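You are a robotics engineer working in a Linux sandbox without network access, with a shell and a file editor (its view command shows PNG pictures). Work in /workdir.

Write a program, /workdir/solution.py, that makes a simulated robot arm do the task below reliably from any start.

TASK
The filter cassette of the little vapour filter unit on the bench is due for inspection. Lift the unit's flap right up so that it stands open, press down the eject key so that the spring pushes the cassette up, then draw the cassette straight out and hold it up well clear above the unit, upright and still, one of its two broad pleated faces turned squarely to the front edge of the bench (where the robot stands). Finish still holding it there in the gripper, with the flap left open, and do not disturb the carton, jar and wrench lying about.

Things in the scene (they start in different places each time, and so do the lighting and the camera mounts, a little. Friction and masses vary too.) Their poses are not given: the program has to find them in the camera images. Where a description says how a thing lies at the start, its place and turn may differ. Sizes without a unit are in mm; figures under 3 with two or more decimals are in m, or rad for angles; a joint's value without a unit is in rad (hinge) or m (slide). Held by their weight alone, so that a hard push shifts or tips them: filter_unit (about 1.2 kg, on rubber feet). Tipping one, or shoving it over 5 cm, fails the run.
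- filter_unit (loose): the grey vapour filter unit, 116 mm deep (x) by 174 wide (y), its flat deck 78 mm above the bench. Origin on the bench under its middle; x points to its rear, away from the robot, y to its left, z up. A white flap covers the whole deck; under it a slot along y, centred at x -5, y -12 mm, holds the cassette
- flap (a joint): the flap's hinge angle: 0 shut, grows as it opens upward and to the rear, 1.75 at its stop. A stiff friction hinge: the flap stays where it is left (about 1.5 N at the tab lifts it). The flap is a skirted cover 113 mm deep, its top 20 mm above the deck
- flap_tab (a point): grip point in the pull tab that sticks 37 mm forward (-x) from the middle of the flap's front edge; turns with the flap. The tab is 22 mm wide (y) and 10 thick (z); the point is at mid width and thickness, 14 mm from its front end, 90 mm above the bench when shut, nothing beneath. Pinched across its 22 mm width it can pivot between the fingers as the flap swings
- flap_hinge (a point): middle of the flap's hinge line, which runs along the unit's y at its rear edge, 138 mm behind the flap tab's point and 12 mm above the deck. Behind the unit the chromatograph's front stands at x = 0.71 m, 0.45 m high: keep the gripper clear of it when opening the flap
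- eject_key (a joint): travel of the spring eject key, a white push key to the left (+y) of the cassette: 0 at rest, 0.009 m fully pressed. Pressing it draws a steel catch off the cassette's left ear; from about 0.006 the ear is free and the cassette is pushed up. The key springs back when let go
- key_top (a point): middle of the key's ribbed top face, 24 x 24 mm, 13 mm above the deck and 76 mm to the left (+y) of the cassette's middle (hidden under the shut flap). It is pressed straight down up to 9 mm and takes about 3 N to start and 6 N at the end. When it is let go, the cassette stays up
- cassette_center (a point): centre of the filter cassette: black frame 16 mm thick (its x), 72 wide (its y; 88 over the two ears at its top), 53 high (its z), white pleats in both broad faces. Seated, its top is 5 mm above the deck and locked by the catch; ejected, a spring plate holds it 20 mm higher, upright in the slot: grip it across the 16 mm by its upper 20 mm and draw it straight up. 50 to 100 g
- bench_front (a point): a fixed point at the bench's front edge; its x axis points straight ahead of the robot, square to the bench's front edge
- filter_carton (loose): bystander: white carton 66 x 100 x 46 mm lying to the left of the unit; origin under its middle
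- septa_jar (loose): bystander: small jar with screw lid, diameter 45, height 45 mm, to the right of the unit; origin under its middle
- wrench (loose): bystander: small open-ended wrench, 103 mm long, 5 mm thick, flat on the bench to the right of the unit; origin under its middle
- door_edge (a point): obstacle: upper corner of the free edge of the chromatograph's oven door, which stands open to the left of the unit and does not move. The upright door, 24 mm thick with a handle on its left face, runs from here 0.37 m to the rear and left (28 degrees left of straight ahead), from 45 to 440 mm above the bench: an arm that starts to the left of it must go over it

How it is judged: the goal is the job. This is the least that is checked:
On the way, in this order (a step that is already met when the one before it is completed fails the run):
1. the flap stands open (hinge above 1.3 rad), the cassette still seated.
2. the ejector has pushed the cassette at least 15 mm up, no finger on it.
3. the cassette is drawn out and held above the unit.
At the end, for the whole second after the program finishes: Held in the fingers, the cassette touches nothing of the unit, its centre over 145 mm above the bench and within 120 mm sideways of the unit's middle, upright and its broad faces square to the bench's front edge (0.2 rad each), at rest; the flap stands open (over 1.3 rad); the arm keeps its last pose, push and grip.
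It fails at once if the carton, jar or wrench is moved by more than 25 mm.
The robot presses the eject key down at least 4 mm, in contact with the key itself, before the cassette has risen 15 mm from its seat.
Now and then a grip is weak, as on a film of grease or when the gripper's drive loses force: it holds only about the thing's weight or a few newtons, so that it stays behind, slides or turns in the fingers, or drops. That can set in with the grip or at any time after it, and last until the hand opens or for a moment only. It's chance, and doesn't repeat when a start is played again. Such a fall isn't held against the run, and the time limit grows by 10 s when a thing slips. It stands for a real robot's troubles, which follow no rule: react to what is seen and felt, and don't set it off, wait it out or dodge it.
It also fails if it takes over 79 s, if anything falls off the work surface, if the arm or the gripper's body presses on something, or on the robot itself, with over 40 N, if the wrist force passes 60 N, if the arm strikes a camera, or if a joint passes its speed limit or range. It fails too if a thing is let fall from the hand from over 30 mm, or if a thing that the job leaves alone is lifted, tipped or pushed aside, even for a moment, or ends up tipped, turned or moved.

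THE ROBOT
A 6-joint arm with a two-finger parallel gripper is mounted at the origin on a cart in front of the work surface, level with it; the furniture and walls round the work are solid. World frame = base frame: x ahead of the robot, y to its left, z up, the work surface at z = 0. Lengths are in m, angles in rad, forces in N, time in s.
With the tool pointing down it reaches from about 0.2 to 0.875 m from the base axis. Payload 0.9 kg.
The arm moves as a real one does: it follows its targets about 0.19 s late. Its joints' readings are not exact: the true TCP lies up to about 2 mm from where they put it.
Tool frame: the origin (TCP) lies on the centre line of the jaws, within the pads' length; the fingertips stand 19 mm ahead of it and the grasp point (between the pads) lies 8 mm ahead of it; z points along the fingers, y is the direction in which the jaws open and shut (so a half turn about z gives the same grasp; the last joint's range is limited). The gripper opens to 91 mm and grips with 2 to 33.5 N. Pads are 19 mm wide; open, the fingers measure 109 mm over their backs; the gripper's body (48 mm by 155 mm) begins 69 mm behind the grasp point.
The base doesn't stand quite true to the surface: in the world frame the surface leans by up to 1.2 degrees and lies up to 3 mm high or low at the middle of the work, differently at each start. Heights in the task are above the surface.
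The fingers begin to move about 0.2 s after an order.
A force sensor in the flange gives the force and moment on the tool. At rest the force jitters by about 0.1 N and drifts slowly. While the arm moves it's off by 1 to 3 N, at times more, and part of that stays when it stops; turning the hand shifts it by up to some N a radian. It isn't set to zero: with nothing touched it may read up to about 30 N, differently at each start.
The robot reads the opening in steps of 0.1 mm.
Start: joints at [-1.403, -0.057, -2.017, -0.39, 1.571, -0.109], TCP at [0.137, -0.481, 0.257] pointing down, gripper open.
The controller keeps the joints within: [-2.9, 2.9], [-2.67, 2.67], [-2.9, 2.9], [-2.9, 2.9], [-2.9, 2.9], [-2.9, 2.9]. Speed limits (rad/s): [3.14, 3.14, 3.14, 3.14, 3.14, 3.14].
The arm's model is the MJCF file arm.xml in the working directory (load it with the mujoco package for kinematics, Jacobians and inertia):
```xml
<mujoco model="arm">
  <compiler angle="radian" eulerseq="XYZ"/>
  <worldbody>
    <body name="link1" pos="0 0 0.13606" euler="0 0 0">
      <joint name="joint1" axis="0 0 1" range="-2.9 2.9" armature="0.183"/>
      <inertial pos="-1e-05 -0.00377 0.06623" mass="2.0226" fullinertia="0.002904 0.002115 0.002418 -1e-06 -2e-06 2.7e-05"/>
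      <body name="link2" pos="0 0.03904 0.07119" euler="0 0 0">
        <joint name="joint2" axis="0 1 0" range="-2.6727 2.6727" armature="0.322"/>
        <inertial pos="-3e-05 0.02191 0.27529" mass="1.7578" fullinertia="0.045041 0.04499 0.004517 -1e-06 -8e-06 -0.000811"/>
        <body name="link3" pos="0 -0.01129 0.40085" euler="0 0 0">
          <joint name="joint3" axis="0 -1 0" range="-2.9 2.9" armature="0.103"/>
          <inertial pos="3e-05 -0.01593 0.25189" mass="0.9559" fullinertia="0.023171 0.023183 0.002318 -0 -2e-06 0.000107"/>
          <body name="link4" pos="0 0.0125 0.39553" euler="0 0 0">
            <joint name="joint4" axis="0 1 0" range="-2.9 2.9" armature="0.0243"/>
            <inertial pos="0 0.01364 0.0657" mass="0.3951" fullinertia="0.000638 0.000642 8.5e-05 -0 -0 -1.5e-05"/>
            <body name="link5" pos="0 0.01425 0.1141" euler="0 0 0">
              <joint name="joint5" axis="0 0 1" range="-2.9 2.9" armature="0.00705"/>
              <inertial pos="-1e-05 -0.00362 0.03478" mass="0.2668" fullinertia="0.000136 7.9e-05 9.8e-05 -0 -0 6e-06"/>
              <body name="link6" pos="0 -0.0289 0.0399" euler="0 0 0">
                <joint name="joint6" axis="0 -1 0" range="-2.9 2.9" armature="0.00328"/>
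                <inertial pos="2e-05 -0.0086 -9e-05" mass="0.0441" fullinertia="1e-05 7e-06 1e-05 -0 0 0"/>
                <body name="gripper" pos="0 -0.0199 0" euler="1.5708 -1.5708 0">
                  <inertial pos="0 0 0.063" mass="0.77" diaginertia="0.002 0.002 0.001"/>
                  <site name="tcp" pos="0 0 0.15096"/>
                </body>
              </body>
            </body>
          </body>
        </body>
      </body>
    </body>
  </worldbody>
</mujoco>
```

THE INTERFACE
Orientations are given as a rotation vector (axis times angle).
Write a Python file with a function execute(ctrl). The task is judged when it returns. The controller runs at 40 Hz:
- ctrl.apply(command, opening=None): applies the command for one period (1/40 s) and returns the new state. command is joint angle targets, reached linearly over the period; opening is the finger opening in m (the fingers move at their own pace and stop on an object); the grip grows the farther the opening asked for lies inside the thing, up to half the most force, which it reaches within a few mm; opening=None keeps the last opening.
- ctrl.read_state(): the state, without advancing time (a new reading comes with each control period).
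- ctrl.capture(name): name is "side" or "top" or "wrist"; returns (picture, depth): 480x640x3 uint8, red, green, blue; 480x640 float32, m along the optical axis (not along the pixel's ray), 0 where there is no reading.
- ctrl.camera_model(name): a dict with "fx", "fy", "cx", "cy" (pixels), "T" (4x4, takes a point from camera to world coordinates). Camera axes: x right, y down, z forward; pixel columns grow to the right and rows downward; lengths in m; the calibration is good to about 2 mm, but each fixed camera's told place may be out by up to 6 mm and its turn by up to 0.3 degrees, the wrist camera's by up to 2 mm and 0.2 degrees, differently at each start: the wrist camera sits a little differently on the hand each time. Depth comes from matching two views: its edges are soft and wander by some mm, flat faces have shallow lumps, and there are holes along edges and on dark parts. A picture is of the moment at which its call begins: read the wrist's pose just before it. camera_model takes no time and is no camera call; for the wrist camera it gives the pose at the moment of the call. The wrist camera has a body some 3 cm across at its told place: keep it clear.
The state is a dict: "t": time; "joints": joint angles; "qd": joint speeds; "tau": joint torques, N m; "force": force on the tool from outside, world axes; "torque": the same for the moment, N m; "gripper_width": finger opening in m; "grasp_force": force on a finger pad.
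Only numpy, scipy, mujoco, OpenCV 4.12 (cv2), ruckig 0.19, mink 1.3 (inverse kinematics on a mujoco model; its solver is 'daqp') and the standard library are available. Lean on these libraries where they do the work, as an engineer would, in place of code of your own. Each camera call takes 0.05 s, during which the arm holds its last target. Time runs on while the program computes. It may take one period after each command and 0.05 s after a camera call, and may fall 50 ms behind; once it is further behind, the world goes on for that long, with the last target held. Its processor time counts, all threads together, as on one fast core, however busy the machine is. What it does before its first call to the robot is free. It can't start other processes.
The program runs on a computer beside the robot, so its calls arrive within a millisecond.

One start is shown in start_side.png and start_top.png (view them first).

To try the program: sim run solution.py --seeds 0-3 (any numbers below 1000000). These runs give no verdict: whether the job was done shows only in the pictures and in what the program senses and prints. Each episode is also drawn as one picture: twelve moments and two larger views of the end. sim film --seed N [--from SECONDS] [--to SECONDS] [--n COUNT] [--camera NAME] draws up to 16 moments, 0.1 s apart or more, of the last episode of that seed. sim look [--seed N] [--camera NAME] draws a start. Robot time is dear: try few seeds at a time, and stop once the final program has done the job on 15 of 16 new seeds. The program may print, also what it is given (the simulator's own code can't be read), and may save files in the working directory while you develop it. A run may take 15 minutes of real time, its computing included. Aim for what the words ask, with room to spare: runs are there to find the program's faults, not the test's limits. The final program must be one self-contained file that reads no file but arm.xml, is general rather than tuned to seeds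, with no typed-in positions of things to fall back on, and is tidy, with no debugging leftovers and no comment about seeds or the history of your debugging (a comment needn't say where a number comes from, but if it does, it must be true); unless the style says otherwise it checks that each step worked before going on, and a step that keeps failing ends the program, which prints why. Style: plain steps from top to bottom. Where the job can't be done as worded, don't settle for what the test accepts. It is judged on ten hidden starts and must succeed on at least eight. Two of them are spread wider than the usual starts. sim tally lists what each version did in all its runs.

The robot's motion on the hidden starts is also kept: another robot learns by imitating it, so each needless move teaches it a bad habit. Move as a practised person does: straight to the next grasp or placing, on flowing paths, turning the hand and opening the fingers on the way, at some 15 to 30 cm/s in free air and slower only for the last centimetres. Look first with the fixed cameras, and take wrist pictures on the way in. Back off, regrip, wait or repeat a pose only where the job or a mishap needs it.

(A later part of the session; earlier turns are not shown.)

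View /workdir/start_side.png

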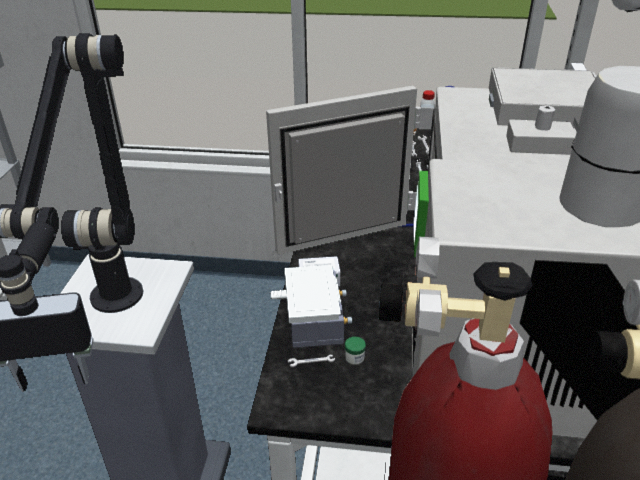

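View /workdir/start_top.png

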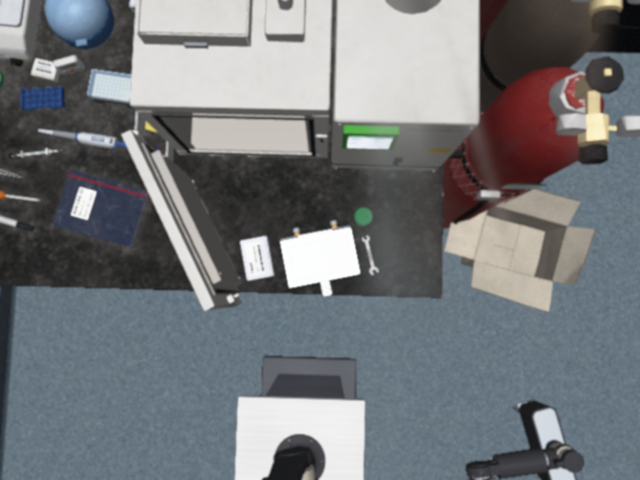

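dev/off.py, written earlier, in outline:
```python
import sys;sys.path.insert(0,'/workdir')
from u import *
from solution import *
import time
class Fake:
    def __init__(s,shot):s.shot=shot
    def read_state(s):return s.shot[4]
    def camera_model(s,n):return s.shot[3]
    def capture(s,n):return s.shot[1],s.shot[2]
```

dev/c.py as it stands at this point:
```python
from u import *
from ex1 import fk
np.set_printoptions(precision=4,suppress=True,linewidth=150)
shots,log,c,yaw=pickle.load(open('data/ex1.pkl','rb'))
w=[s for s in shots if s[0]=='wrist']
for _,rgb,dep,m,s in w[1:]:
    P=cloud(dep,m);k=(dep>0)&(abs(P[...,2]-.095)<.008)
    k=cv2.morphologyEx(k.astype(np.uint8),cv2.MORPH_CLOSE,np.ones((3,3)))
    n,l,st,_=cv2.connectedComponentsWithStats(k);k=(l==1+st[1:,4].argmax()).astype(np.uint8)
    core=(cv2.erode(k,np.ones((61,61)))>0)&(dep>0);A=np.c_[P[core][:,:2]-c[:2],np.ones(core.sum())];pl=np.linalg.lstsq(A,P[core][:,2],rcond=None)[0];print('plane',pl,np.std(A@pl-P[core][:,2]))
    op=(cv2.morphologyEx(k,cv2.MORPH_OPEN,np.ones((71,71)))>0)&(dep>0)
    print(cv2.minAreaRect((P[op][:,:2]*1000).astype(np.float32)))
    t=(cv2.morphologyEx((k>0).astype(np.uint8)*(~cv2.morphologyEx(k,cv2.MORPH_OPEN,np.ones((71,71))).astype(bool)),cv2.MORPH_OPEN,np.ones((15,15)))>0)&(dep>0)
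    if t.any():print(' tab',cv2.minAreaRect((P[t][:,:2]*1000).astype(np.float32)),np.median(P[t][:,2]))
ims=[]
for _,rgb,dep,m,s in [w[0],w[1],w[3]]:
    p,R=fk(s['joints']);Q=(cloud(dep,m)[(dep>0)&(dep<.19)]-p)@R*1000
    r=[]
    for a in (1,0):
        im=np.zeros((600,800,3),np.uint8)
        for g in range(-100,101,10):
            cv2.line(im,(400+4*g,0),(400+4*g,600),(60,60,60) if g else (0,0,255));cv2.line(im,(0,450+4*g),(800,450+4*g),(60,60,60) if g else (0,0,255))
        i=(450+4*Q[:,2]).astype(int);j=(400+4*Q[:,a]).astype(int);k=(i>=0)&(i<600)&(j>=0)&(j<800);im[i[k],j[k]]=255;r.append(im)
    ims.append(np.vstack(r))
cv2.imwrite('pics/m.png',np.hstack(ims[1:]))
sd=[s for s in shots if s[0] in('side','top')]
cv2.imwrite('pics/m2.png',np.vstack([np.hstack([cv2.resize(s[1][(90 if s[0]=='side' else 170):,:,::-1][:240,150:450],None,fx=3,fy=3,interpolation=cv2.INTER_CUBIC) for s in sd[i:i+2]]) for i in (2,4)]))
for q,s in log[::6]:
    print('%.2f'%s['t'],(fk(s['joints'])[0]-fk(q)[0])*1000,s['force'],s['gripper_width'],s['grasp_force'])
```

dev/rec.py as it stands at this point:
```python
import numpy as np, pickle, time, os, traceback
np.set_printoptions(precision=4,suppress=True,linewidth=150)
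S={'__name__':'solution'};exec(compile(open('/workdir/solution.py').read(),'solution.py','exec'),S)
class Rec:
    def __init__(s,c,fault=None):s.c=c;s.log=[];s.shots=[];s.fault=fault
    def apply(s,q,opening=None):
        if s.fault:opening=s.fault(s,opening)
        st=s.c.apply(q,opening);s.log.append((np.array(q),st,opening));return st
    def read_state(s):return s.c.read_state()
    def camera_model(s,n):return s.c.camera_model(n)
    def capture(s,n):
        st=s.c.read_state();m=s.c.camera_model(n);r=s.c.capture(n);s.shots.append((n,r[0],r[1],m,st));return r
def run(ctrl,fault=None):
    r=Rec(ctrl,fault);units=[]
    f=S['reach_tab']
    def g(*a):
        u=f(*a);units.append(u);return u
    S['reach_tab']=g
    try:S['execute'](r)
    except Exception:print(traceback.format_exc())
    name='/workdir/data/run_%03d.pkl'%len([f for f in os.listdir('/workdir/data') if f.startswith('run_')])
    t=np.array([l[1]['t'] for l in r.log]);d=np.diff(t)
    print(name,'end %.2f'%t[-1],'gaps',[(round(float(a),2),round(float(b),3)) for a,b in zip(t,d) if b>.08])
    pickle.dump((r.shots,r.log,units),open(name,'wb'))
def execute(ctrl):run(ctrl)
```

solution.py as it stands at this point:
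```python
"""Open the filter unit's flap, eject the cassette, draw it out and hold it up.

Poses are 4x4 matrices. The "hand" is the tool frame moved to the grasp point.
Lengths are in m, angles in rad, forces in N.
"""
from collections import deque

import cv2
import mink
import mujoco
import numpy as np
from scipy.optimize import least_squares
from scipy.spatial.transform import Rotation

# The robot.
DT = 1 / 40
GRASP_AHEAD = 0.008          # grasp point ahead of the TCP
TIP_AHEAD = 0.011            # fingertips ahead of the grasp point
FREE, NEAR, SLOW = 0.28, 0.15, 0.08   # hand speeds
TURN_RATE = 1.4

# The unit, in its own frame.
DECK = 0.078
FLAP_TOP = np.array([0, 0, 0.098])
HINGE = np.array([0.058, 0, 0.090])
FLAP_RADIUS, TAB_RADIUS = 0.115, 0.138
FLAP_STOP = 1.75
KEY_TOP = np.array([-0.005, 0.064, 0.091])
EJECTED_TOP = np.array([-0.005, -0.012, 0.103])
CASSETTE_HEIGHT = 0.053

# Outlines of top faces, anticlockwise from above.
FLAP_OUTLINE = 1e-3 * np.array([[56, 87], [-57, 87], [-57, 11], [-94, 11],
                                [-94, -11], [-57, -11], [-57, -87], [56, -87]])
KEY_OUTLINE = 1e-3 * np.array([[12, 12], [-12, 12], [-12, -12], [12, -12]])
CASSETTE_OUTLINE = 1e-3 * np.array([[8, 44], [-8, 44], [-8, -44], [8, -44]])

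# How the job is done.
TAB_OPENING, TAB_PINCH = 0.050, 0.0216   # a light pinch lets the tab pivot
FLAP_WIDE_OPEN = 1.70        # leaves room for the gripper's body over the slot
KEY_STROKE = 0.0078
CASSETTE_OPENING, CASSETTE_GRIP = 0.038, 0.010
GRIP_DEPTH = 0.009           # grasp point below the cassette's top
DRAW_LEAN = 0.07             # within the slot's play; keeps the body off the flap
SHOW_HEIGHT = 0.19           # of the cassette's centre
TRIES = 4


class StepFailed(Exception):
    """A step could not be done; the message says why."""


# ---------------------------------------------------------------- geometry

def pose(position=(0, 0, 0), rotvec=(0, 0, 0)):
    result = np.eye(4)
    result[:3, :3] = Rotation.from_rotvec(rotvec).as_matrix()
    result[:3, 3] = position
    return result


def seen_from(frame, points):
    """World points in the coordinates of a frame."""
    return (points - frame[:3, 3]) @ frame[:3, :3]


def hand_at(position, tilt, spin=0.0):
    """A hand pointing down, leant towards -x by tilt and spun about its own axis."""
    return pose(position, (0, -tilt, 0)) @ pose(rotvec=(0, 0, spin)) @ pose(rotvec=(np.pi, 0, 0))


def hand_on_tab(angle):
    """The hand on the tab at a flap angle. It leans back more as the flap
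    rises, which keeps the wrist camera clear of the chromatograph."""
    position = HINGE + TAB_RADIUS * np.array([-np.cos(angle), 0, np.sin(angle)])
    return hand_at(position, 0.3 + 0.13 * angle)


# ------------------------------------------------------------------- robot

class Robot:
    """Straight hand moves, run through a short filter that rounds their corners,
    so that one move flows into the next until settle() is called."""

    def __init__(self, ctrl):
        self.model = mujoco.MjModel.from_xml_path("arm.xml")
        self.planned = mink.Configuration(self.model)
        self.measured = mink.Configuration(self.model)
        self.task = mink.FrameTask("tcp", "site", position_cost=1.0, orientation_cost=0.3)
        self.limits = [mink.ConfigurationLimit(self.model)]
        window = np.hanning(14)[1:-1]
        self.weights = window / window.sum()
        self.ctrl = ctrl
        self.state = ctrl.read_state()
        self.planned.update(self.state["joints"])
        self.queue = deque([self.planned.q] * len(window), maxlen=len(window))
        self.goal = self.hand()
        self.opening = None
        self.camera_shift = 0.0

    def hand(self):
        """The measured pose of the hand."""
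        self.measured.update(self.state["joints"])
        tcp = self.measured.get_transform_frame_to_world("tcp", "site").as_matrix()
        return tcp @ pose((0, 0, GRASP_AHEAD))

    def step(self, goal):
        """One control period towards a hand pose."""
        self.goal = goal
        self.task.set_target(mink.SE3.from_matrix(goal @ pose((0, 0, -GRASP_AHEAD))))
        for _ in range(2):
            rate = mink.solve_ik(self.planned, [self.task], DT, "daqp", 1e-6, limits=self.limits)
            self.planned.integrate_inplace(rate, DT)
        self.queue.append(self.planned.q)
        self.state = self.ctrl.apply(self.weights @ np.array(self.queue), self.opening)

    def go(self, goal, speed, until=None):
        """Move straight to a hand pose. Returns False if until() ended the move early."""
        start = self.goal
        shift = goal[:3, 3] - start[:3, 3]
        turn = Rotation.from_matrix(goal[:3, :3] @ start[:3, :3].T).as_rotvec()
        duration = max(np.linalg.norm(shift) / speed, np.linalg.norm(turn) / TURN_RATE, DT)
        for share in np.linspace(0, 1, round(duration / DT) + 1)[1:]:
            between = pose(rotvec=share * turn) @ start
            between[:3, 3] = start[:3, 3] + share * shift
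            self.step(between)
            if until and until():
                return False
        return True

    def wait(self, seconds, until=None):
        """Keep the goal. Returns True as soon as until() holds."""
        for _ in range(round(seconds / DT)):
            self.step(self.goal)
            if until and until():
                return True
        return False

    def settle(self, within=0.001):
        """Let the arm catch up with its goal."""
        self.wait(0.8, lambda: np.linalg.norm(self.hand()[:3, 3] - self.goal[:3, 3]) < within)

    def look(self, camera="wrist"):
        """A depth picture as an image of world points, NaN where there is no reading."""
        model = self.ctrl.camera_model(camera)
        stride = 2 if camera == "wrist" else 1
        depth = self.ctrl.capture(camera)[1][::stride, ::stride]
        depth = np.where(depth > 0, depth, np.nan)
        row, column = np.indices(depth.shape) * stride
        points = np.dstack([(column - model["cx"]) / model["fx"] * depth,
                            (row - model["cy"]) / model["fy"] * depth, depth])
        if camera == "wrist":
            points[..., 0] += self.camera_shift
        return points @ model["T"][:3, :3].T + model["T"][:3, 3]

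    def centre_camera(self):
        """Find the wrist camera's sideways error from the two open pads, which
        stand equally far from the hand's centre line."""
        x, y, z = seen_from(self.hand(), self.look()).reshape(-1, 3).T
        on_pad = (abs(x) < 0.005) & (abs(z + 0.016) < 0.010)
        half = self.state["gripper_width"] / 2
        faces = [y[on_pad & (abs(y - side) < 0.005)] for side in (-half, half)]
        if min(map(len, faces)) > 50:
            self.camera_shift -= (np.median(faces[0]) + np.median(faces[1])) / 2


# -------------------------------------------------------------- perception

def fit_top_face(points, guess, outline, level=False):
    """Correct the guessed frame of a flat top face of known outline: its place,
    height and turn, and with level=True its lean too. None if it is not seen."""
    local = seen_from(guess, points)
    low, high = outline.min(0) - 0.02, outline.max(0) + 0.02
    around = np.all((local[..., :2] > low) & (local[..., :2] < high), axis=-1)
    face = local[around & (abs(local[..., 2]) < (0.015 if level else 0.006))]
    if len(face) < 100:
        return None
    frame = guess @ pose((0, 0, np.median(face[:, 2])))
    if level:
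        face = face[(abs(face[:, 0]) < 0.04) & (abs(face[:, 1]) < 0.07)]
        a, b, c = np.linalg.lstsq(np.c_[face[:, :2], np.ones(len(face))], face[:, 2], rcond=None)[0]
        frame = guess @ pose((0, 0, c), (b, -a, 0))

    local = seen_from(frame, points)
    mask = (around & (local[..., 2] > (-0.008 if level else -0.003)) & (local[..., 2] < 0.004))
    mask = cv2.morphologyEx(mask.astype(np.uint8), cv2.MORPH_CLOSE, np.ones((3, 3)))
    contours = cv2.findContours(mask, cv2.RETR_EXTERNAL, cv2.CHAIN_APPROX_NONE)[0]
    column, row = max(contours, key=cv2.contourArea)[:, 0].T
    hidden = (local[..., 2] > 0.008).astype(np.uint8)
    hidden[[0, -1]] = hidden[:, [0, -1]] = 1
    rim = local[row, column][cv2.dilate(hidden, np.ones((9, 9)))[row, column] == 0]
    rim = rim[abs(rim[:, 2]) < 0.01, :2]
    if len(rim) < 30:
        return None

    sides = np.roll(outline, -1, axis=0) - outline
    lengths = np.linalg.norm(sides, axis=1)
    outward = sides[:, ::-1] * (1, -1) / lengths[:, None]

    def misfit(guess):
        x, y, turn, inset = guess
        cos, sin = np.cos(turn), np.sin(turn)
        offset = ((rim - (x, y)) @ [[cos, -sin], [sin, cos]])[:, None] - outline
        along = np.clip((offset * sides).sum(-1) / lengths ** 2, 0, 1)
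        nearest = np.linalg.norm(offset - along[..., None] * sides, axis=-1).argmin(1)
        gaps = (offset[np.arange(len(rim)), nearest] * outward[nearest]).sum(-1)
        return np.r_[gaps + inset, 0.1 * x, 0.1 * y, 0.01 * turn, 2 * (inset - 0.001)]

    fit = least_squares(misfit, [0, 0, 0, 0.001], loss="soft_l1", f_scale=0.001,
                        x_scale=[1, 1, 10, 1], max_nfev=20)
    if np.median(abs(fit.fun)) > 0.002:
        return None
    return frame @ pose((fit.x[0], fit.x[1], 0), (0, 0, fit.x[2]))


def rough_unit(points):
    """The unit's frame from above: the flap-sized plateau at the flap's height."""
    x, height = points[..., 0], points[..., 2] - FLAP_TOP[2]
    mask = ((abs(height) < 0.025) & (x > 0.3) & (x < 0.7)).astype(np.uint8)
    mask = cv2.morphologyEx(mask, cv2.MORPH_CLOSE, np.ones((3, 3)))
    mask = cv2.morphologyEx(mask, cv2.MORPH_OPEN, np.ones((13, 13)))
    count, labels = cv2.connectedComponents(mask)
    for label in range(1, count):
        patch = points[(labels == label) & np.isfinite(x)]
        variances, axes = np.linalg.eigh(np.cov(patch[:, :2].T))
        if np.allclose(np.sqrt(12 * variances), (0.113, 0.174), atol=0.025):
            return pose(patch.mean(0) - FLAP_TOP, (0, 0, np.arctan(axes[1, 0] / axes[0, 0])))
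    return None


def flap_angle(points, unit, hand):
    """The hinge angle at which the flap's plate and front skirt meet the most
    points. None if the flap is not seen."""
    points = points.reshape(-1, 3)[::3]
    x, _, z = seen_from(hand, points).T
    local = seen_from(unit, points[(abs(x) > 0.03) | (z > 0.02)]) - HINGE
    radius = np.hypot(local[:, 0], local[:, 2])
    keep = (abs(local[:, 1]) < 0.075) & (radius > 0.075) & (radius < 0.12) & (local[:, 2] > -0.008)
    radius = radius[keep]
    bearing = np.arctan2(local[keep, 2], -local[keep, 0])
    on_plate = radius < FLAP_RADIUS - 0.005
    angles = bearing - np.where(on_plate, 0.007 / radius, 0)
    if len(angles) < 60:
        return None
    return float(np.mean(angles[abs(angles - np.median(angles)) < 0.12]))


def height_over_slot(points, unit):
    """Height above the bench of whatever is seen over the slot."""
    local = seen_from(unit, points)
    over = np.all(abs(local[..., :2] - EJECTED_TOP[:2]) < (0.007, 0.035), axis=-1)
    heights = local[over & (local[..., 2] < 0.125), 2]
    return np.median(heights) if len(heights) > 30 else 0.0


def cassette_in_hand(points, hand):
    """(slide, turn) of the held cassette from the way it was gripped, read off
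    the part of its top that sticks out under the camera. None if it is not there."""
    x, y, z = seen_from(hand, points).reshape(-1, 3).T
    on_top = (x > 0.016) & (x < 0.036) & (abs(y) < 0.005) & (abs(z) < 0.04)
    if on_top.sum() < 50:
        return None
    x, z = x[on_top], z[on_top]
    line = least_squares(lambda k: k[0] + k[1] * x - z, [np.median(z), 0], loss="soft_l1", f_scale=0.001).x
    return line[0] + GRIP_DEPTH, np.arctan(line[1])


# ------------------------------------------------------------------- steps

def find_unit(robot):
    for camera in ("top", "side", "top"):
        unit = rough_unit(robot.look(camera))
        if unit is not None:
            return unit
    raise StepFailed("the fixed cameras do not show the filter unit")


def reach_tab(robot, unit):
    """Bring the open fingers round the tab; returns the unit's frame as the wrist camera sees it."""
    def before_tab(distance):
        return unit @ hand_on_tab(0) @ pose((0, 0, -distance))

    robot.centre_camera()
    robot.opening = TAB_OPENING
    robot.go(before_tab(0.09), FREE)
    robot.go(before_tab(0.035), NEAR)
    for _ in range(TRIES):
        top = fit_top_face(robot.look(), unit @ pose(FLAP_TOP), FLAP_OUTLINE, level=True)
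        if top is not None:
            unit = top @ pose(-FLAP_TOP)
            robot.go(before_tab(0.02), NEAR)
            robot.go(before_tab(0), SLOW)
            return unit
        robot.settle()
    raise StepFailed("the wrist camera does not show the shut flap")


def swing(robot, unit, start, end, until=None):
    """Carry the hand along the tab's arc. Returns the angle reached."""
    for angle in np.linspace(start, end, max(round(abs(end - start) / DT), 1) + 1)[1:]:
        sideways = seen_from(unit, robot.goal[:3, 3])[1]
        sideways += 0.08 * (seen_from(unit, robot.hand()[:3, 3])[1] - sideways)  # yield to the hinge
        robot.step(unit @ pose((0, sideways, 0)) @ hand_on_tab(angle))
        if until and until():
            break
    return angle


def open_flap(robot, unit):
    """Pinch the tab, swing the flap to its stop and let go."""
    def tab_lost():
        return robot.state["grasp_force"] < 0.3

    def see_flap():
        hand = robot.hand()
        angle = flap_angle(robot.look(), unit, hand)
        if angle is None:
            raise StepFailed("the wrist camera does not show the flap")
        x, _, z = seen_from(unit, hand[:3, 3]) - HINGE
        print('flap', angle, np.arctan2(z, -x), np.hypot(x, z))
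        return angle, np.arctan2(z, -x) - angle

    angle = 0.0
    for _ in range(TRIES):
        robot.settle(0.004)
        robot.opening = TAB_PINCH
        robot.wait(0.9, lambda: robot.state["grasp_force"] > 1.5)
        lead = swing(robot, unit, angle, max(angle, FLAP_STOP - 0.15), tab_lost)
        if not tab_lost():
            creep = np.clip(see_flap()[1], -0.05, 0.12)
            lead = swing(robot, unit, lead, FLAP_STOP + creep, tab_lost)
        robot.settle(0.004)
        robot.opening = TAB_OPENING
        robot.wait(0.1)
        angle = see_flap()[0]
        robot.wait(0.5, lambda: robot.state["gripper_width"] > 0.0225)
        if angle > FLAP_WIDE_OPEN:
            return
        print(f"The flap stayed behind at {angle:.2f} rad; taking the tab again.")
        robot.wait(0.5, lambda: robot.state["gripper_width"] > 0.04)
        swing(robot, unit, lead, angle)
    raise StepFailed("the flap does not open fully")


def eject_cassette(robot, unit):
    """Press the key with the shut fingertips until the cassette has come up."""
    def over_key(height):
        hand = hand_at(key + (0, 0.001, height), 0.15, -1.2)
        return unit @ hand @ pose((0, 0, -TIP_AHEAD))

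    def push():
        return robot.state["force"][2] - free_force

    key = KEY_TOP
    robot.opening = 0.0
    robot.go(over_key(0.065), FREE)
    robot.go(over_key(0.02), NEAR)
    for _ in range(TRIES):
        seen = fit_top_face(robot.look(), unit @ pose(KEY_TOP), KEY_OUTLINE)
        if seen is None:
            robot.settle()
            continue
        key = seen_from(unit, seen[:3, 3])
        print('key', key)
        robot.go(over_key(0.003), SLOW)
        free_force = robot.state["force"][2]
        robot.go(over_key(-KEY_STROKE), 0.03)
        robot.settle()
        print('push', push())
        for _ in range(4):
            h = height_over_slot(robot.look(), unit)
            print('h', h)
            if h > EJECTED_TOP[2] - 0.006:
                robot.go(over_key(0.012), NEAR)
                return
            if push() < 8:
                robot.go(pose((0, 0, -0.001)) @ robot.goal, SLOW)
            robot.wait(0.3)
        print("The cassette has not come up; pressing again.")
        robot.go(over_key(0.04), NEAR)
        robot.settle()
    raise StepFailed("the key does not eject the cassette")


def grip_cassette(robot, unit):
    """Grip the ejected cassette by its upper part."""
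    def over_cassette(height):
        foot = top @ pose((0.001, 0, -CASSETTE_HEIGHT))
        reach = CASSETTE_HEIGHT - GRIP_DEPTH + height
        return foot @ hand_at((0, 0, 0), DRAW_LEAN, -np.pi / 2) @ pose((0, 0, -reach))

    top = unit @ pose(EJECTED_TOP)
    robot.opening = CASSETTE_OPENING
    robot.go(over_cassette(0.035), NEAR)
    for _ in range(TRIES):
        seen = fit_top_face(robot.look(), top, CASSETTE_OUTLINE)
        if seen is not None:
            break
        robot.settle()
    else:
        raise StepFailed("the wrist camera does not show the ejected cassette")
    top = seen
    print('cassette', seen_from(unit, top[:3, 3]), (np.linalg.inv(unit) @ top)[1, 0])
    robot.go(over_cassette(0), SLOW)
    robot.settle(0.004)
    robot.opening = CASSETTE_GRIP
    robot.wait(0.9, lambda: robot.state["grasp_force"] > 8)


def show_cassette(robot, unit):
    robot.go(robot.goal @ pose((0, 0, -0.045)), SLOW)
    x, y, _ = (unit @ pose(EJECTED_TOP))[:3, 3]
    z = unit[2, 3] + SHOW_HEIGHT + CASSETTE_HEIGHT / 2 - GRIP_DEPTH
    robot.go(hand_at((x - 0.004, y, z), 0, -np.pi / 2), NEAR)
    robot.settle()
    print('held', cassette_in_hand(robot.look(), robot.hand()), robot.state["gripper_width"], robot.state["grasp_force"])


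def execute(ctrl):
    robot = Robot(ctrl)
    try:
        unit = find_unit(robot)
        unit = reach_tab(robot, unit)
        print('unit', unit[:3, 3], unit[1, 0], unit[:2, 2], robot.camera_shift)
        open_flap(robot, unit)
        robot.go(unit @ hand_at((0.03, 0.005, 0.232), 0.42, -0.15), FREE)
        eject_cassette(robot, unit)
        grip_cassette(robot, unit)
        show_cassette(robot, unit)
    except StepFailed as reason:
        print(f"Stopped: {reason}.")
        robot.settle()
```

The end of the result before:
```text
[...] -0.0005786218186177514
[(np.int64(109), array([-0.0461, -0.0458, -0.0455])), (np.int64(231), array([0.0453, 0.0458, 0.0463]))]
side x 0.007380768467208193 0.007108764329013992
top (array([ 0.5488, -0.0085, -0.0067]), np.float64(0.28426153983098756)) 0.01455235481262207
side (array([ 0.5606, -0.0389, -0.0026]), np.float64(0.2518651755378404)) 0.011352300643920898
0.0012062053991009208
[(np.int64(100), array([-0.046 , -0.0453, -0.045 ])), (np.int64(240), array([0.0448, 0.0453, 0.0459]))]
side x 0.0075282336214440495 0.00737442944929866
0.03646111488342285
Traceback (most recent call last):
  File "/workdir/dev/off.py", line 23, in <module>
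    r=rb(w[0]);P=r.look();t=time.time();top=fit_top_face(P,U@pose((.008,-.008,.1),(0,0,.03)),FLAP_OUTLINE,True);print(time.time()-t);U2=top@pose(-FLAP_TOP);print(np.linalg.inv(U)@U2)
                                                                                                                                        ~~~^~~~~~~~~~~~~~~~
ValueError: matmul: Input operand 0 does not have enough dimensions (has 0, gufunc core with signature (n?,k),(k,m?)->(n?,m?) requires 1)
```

```bash
cd /workdir; python - <<'E'
s=open('solution.py').read()
s=s.replace('''    def misfit(guess):
        x, y, turn, inset = guess
''','''    def misfit(unknowns):
        x, y, turn, inset = unknowns
''').replace('''0.01 * turn, 2 * (inset - 0.001)]''','''0.01 * turn, inset]''').replace('''least_squares(misfit, [0, 0, 0, 0.001], loss="soft_l1", f_scale=0.001,
                        x_scale=[1, 1, 10, 1], max_nfev=20)''','''least_squares(misfit, np.zeros(4), loss="soft_l1", f_scale=0.001,
                        x_scale=[0.01, 0.01, 0.1, 0.002], ftol=1e-4, max_nfev=25)''').replace("if min(map(len, faces)) > 50","if min(map(len, faces)) > 30")
s=s.replace('''    for camera in ("top", "side", "top"):
        unit = rough_unit(robot.look(camera))''','''    for _ in range(TRIES):
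        unit = rough_unit(robot.look("top"))''').replace("the fixed cameras do not show","the top camera does not show")
open('solution.py','w').write(s)
E
python dev/off.py | tail -15
```

```text
0.05625510215759277
[[ 1.      0.0031  0.0025 -0.0028]
 [-0.0031  1.     -0.0012  0.0004]
 [-0.0025  0.0012  1.      0.    ]
 [ 0.      0.      0.      1.    ]]
0.011916847292818923 0.001 0.09804096502671981 [None, (array([-0.005 , -0.012 ,  0.0981]), np.float64(4.006100893283655e-08))]
1.694630253487665 0.001 0.0 [None, None]
1.6587906516376665 0.002 0.08251183006317195 [(array([-0.0057,  0.0639,  0.0896]), np.float64(0.048761474589502786)), None]
1.6443720820653036 0.001 0.08290900199851922 [(array([-0.0059,  0.0628,  0.0897]), np.float64(-0.00267408381803457)), None]
1.650725798189551 0.001 0.08318076724494437 [(array([-0.0056,  0.0657,  0.0896]), np.float64(-0.029824156506399874)), None]
1.653544874299937 0.001 0.08316490276770047 [(array([-0.0051,  0.0658,  0.0898]), np.float64(-0.02550650984739767)), None]
1.6566983686102716 0.001 0.08306223608858603 [(array([-0.0052,  0.0658,  0.0889]), np.float64(0.004997813668470166)), None]
None 0.001 0.10200857891134743 [(array([-0.0064,  0.0617,  0.0881]), np.float64(-0.34563258223490034)), (array([-0.0046, -0.009 ,  0.102 ]), np.float64(0.001815905066503345))]
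1.6559437132433992 0.001 0.10214835225026811 [(array([-0.0053,  0.0659,  0.09  ]), np.float64(-0.033746037167435426)), (array([-0.0048, -0.0088,  0.1021]), np.float64(0.004523435017085033))]
1.6539883008716851 0.002 0.10228930179093393 [(array([-0.0043,  0.0651,  0.0902]), np.float64(-0.01627672149708488)), (array([-0.0037, -0.0092,  0.1022]), np.float64(0.007927193292237454))]
```

```bash
cd /workdir; sim run dev/rec.py --seeds 2-3; cat > dev/pl.py <<'E'
from off import *
import sys
def plot(f):
    shots,log,units=pickle.load(open(f,'rb'));U=units[0];r=rb(shots[0]);rows=[]
    for q,s,op in log:
        r.state=s;H=r.hand();r.state={'joints':q};C=r.hand()
        rows.append([s['t'],*seen_from(U,H[:3,3])*1000,*seen_from(U,C[:3,3])*1000,*(U[:3,:3].T@s['force']),s['gripper_width']*1000,s['grasp_force'],(op or 0)*1000,*H[:3,3]])
    A=np.array(rows);t=A[:,0];v=np.r_[0,np.linalg.norm(np.diff(A[:,13:16],axis=0),axis=1)/np.diff(t)]*100
    W=1800;im=np.full((4*260,W,3),255,np.uint8);X=(t/t[-1]*(W-50)+45)
    def panel(k,ys,lo,hi,step):
        for g in np.arange(lo,hi+1e-9,step):
            y=int(k*260+250-(g-lo)/(hi-lo)*240);cv2.line(im,(45,y),(W,y),(220,220,220));cv2.putText(im,'%g'%g,(0,y+4),0,.4,(0,0,0))
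        for y,c in zip(ys,[(0,0,255),(0,160,0),(255,0,0)]):cv2.polylines(im,[np.c_[X,k*260+250-(np.clip(y,lo,hi)-lo)/(hi-lo)*240].astype(np.int32)],False,c,1,cv2.LINE_AA)
    for g in range(int(t[-1])+1):x=int(g/t[-1]*(W-50)+45);cv2.line(im,(x,0),(x,1040),(220,220,220));cv2.putText(im,str(g),(x,12),0,.4,(0,0,0))
    for s in shots:x=int(s[4]['t']/t[-1]*(W-50)+45);cv2.line(im,(x,0),(x,1040),(200,100,200))
    i=np.argmax(A[:,11]>1)-8
    panel(0,A[:,1:4].T,-100,250,50);panel(1,(A[:,7:10]-A[i,7:10]).T,-10,14,2);panel(2,[A[:,10],A[:,11],A[:,12]],0,50,5);panel(3,[v],0,35,5)
    return im
if __name__=='__main__':cv2.imwrite('pics/m.png',np.vstack([plot('data/run_%03d.pkl'%int(a)) for a in sys.argv[1:]]))
E
python dev/pl.py 0 1
```

View /workdir/pics/m.png

```text
seed 2: ran (13.97 s)
  peaks (forces smoothed over 0.04 s; joint_speed as a share of its limit): {'wrist_N': 7.12, 'joint_speed': 0.48}
  printed:
    unit [ 0.5674 -0.1363 -0.0015] -0.27405592363289905 [-0.0025 -0.014 ] 4.778859222244469e-05
    flap 1.2488563185593893 1.2977597589776828 0.13987103005556512
    flap 1.7242203327120897 1.8062179285285545 0.14360465343811468
    key [-0.0054  0.0668  0.0897]
    push 4.8527288900886045
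    h 0.10192222374909843
    cassette [-0.0048 -0.0078  0.1021] 0.002527508541175849
    held (np.float64(-1.1166886340315332e-05), np.float64(0.0020886551357021475)) 0.015904 16.74615316092968
    /workdir/data/run_001.pkl end 12.62 gaps []
seed 3: ran (15.22 s)
  peaks (forces smoothed over 0.04 s; joint_speed as a share of its limit): {'wrist_N': 6.87, 'joint_speed': 0.48}
  printed:
    unit [ 0.4803 -0.1687 -0.0026] 0.038828631119179606 [-0.0204 -0.0075] 0.0002901393883261126
    flap 1.2522982729111456 1.2970746496289411 0.13863221190266856
    flap 1.673247363694181 1.805439243959485 0.1420083491568953
    The flap stayed behind at 1.67 rad; taking the tab again.
    flap 1.7389831626247125 1.6758145540744878 0.13781749180059774
    flap 1.738928937632544 1.675630938759343 0.13781767744452267
    key [-0.0065  0.0664  0.0897]
    push 5.742328066118623
    h 0.101742868924896
    cassette [-0.006  -0.0095  0.102 ] 0.002962185103446431
    held (np.float64(-0.0002813538127094048), np.float64(0.000756516476330554)) 0.015904 16.71105768531561
    /workdir/data/run_000.pkl end 13.88 gaps []
seed 2 drawn, picture: /workdir/pics/film_8_2.png
seed 3 drawn, picture: /workdir/pics/film_8_3.png
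2 run
```

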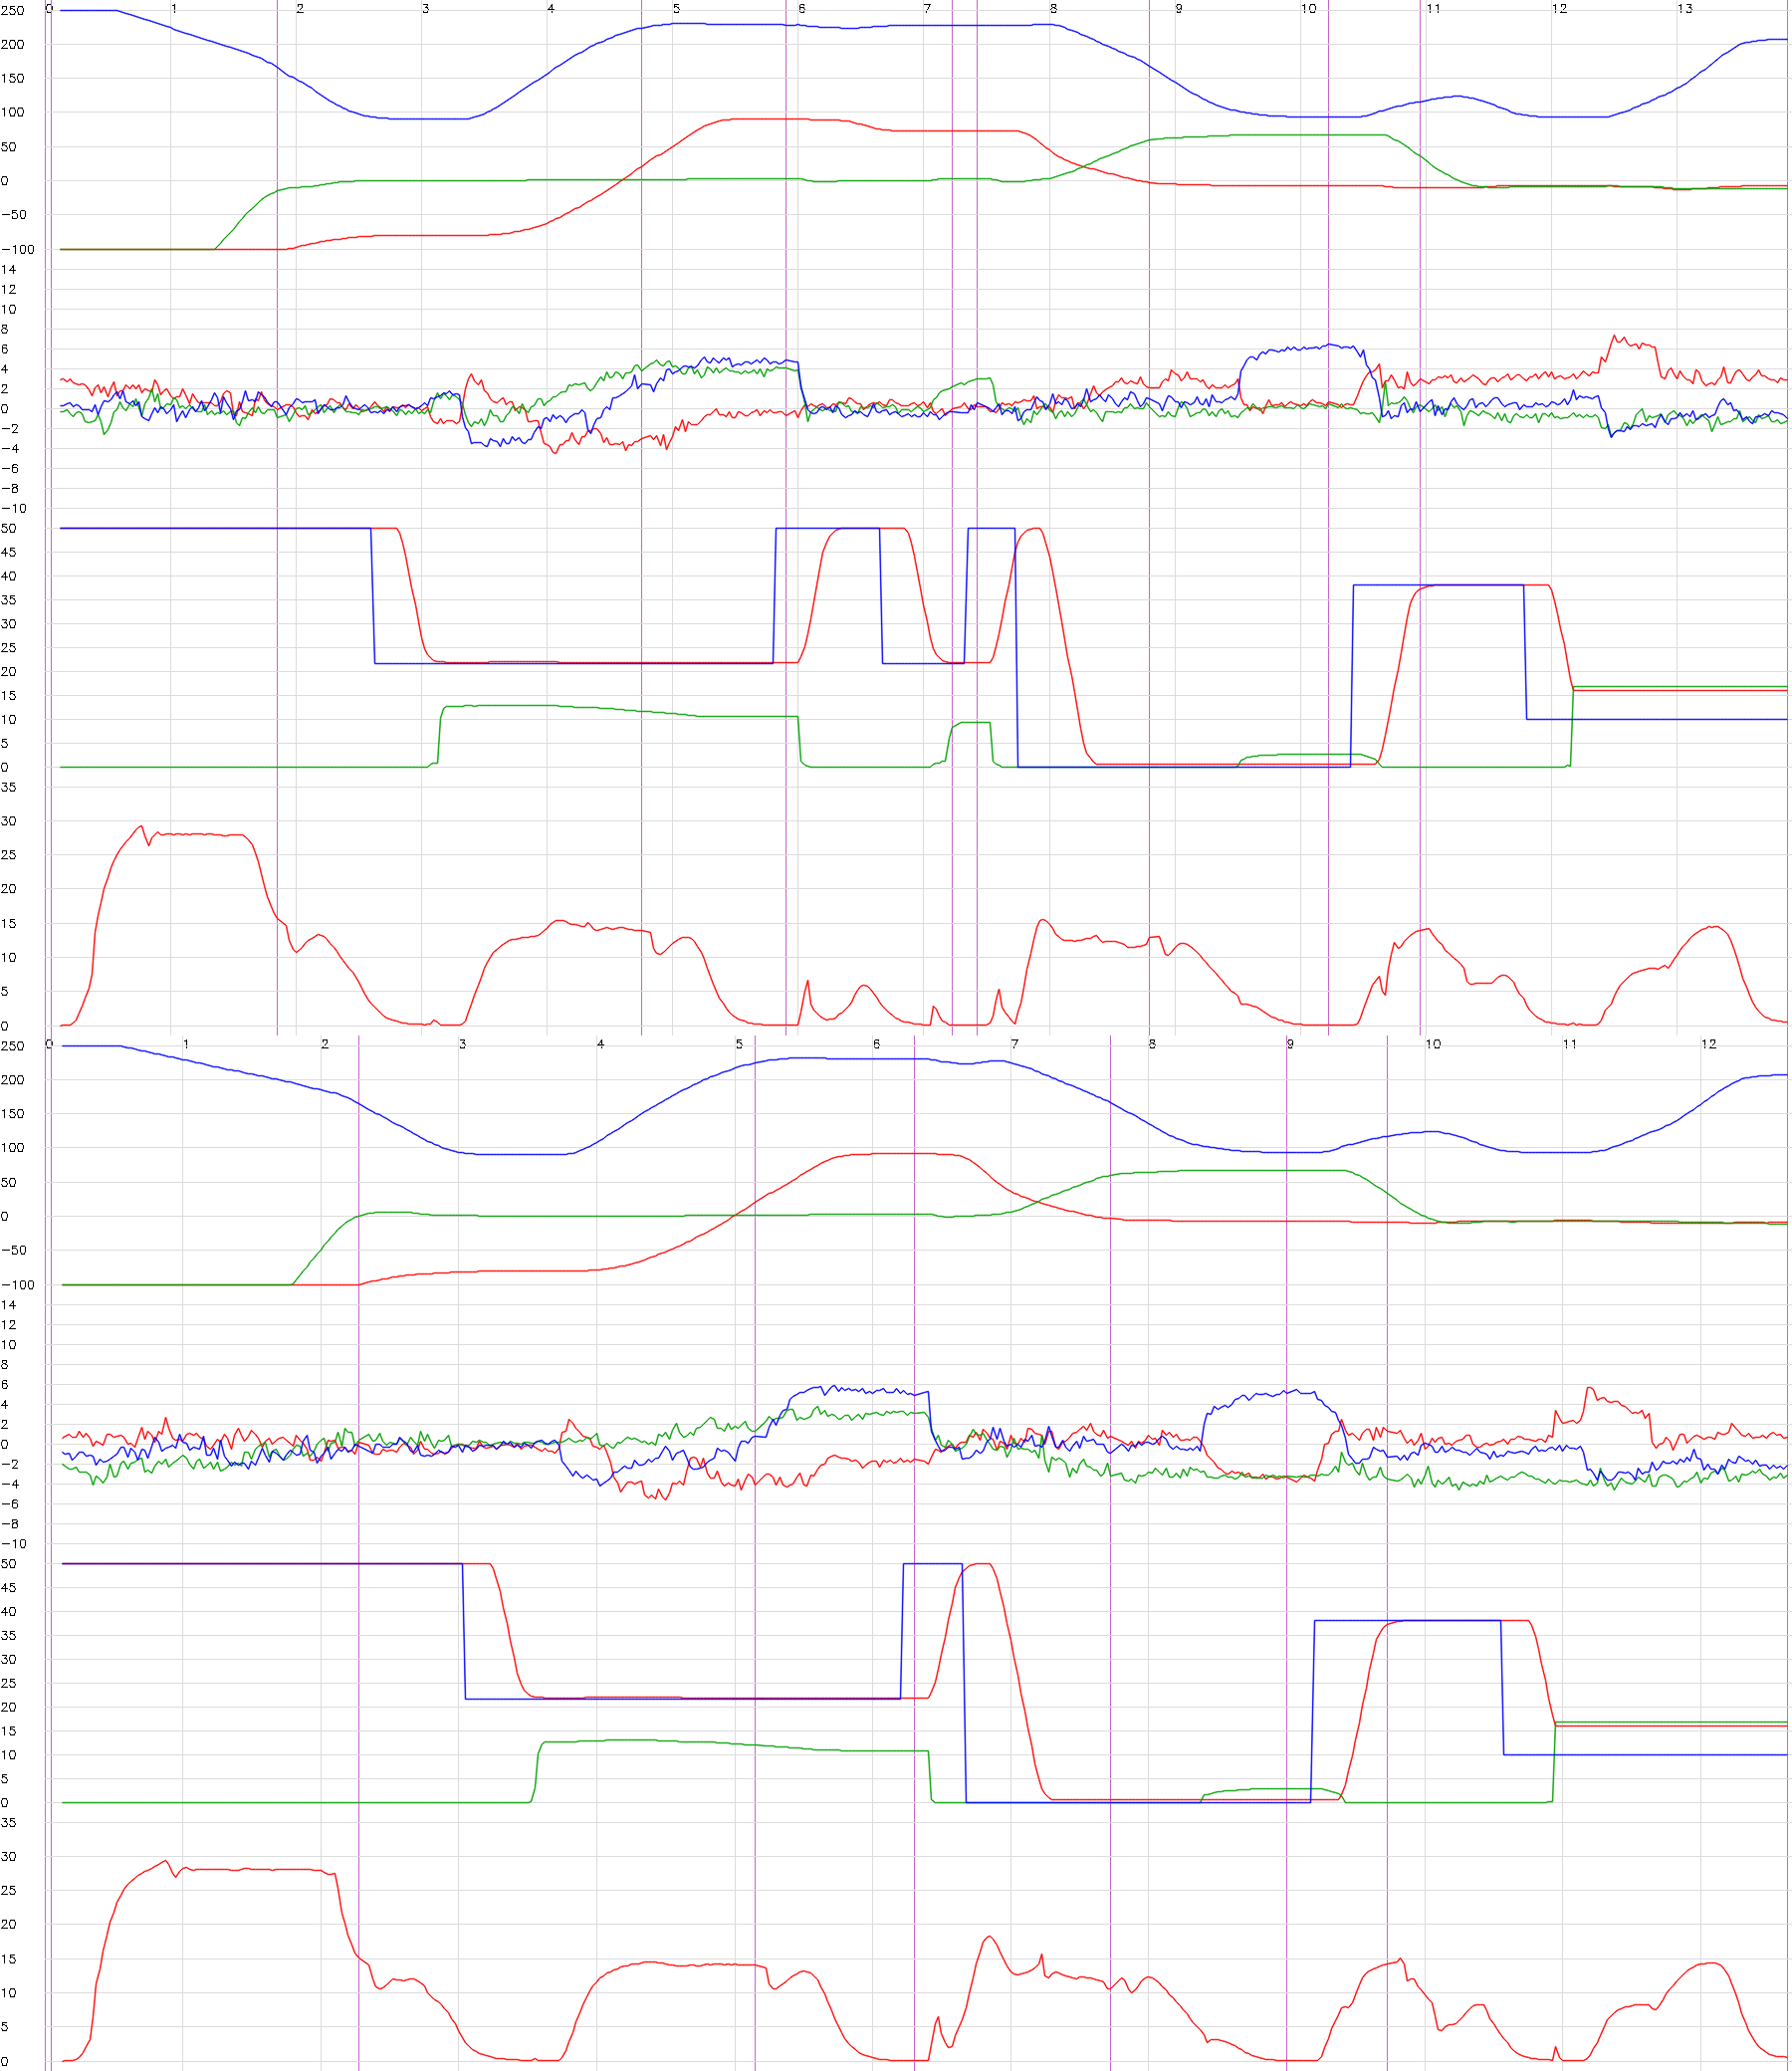

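```bash
cd /workdir; python - <<'E'
s=open('solution.py').read()
def rep(a,b):
    global s
    assert s.count(a)==1,a
    s=s.replace(a,b)
rep('''    x, _, z = seen_from(hand, points).T
    local = seen_from(unit, points[(abs(x) > 0.03) | (z > 0.02)]) - HINGE
''','''    x, y, z = seen_from(hand, points).T
    on_hand = (abs(x) < 0.03) & (((abs(y) < 0.04) & (z < 0.04)) | (z < -0.05))
    local = seen_from(unit, points[~on_hand]) - HINGE
''')
rep("TAB_OPENING, TAB_PINCH = 0.050, 0.0216","TAB_OPENING, TAB_PINCH = 0.044, 0.02178")
rep("TURN_RATE = 1.4","TURN_RATE = 1.8")
rep('''def hand_on_tab(angle):''','''def hand_on_tab(angle, sideways=0.0, outward=0.0):''')
rep('''HINGE + TAB_RADIUS * np.array([-np.cos(angle), 0, np.sin(angle)])
''','''HINGE + (0, sideways, 0) + (TAB_RADIUS + outward) * radial(angle)
''')
rep('''def hand_on_tab(''','''def radial(angle):
    """The direction from the hinge to the tab."""
    return np.array([-np.cos(angle), 0, np.sin(angle)])


def hand_on_tab(''')
a=s.index('def swing(');b=s.index('def eject_cassette')
s=s[:a]+'''def arc(start, end):
    """Flap angles, one for each control period."""
    return np.linspace(start, end, max(round(abs(end - start) * SWING_TIME / DT), 1) + 1)[1:]


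def open_flap(robot, unit):
    """Pinch the tab, swing the flap to its stop and let go."""
    def swing(start, end):
        """Follow the tab's arc, yielding to the forces across it, for as long as the tab is held."""
        for angle in arc(start, end):
            force = unit[:3, :3].T @ (robot.state["force"] - free_force)
            across = np.array([force[1], force @ radial(angle - 0.3)])
            give[:] = np.clip(give + 0.0012 * across * DT, -0.007, 0.007)
            robot.step(unit @ hand_on_tab(angle, *(give + 0.0003 * across)))
            if robot.state["grasp_force"] < 0.3:
                break
        return angle

    def see_flap():
        """The flap's angle, and how far the hand is ahead of it."""
        hand = robot.hand()
        angle = flap_angle(robot.look(), unit, hand)
        if angle is None:
            raise StepFailed("the wrist camera does not show the flap")
        x, _, z = seen_from(unit, hand[:3, 3]) - HINGE
        print('flap', angle, np.arctan2(z, -x), np.hypot(x, z), give)
        return angle, np.arctan2(z, -x) - angle

    angle = 0.0
    for _ in range(TRIES):
        robot.settle(0.010)
        robot.opening = TAB_PINCH
        robot.wait(0.3)
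        free_force, give = robot.state["force"], np.zeros(2)
        robot.wait(0.6, lambda: robot.state["grasp_force"] > 2.5)
        reached = swing(angle, max(angle, FLAP_STOP - 0.05))
        if robot.state["grasp_force"] > 0.3:
            creep = np.clip(see_flap()[1], -0.05, 0.12)
            reached = swing(reached, FLAP_STOP + creep + 0.015)
        robot.wait(0.25)
        robot.opening = TAB_OPENING
        robot.wait(0.15)
        angle = see_flap()[0]
        if angle > FLAP_WIDE_OPEN:
            robot.wait(0.4, lambda: robot.state["grasp_force"] < 0.3)
            return
        print(f"The flap stayed behind at {angle:.2f} rad; taking the tab again.")
        robot.wait(0.5, lambda: robot.state["gripper_width"] > 0.036)
        for back in arc(reached, angle):
            robot.step(unit @ hand_on_tab(back))
    raise StepFailed("the flap does not open fully")


'''+s[b:]
rep("KEY_STROKE = 0.0078","KEY_STROKE = 0.0078\nSWING_TIME = 0.9             # s for each radian of the flap")
rep('''        robot.go(over_key(-KEY_STROKE), 0.03)
        robot.settle()
''','''        robot.go(over_key(0.001 - KEY_STROKE), 0.035, lambda: push() > 1.8)
        if push() > 1.8 or robot.wait(0.5, lambda: push() > 1.8):
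            tip = robot.hand() @ pose((0, 0, TIP_AHEAD))
            key[2] = np.clip(seen_from(unit, tip[:3, 3])[2], key[2] - 0.003, key[2] + 0.004)
        print('touch', key[2])
        robot.go(over_key(-KEY_STROKE), SLOW)
        robot.settle(0.001)
''')
rep("foot = top @ pose((0.001,","foot = top @ pose((0.0015,")
rep('''    robot.settle(0.004)
    robot.opening = CASSETTE_GRIP''','''    robot.settle(0.008)
    robot.opening = CASSETTE_GRIP''')
rep("hand_at((0.03, 0.005, 0.232), 0.42, -0.15)","hand_at((0.02, 0.012, 0.222), 0.4, -0.3)")
rep('''    print('held',''','''    P = robot.look()
    print('flap', flap_angle(P, unit, robot.hand()))
    print('held',''')
rep("cassette_in_hand(robot.look(), robot","cassette_in_hand(P, robot")
open('solution.py','w').write(s)
E
cat > dev/f.py <<'E'
from off import *
for f in sys.argv[1:]:
    shots,log,units=pickle.load(open('data/run_%03d.pkl'%int(f),'rb'))
    for s in shots[2:]:
        r=rb(s);print('%.2f'%s[4]['t'],flap_angle(r.look(),units[0],r.hand()))
E
python dev/f.py 0 1; sim run dev/rec.py --seeds 4-7
```

```text
1.85 0.014746595414526607
4.75 1.2497727328962749
5.90 1.718837365092864
7.22 1.727043803485173
7.42 1.7257940359978658
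8.80 1.7077017294039192
10.22 1.7034469518509312
10.95 1.7118944283025639
13.88 1.726020080680452
2.27 0.013151793007976847
5.15 1.2463899250707127
6.30 1.7241604952570428
7.72 1.7093855817363186
9.00 1.710370808740723
9.72 1.7206318862020544
12.62 1.7180897042869412
seed 4: ran (13.07 s)
  peaks (forces smoothed over 0.04 s; joint_speed as a share of its limit): {'wrist_N': 6.52, 'joint_speed': 0.6}
  printed:
    unit [ 0.5577 -0.0799  0.0011] -0.2821929530594281 [0.0084 0.0039] -5.1320141639239064e-05
    flap 1.3408259464868824 1.3552006478037888 0.1392895626629451 [-0.0007 -0.0003]
    flap 1.727753788025831 1.7598793277464289 0.14085713740712316 [-0.0006 -0.0003]
    key [-0.0061  0.0652  0.0894]
    touch 0.09296668208548037
    push 4.606406273989835
    h 0.10176594422092325
    cassette [-0.0056 -0.0103  0.1018] 0.010893279171365048
    flap 1.7235759801993438
    held (np.float64(0.0001179733461798959), np.float64(-0.0053023619414084905)) 0.015904 16.640855600126088
    /workdir/data/run_005.pkl end 11.72 gaps []
seed 5: ran (12.87 s)
  peaks (forces smoothed over 0.04 s; joint_speed as a share of its limit): {'wrist_N': 6.49, 'joint_speed': 0.6}
  printed:
    unit [ 0.5109 -0.1168 -0.0016] -0.15018030151293735 [-0.0017 -0.0184] -0.00043735870235248747
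    flap 1.322311364533213 1.356470811563414 0.1392119771355139 [ 0.0012 -0.    ]
    flap 1.725088710215272 1.7825346614130197 0.1414315753076032 [ 0.0014 -0.0001]
    key [-0.0067  0.0643  0.0891]
    touch 0.09060038934017349
    push 5.596317160468768
    h 0.10120989775927507
    cassette [-0.0064 -0.0107  0.1014] 0.0031129276480452973
    flap 1.7124192540853622
    held (np.float64(0.00012752382863388811), np.float64(0.0020987953269716066)) 0.015904 16.70096095651388
    /workdir/data/run_002.pkl end 11.53 gaps []
seed 6: ran (12.45 s)
  peaks (forces smoothed over 0.04 s; joint_speed as a share of its limit): {'wrist_N': 6.1, 'joint_speed': 0.6}
  printed:
    unit [ 0.5003 -0.1263  0.0041] -0.09287488070183182 [ 0.0138 -0.005 ] -0.0004791236014336543
    flap 1.3024734796835886 1.3579336924843237 0.1398788164743593 [0.0008 0.0005]
    flap 1.7118500636364278 1.8014655660408279 0.1430617619401958 [0.0009 0.0006]
    key [-0.0059  0.0659  0.0897]
    touch 0.08986643751713058
    push 5.344298882579287
    h 0.1007815619673895
    cassette [-0.0052 -0.0092  0.102 ] 0.006564815989074225
    flap 1.7276645704674252
    held (np.float64(-0.00011476123434452958), np.float64(-0.0018928621827752558)) 0.015904 16.711546014994383
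    /workdir/data/run_003.pkl end 11.10 gaps []
seed 7: ran (12.47 s)
  peaks (forces smoothed over 0.04 s; joint_speed as a share of its limit): {'wrist_N': 6.45, 'joint_speed': 0.6}
  printed:
    unit [ 0.5734 -0.1279 -0.0001] -0.16850712372948656 [-0.0025 -0.0043] 0.0007492968184427511
    flap 1.330021054164058 1.3582679177255286 0.14118219455262906 [-0.     0.001]
    flap 1.7157300192524174 1.7726416056697425 0.14400385401906876 [-0.0001  0.0011]
    key [-0.0047  0.0647  0.0915]
    touch 0.09279474659006398
    push 5.257076080121122
    h 0.10294457502090676
    cassette [-0.0053 -0.0101  0.103 ] -0.012315951505929327
    flap 1.7165913447748125
    held (np.float64(-0.0001828060378435397), np.float64(0.009046339408642362)) 0.015904 16.750066727399826
    /workdir/data/run_004.pkl end 11.12 gaps []
seed 4 drawn, picture: /workdir/pics/film_12_4.png
seed 5 drawn, picture: /workdir/pics/film_12_5.png
seed 6 drawn, picture: /workdir/pics/film_12_6.png
seed 7 drawn, picture: /workdir/pics/film_12_7.png
4 run
```

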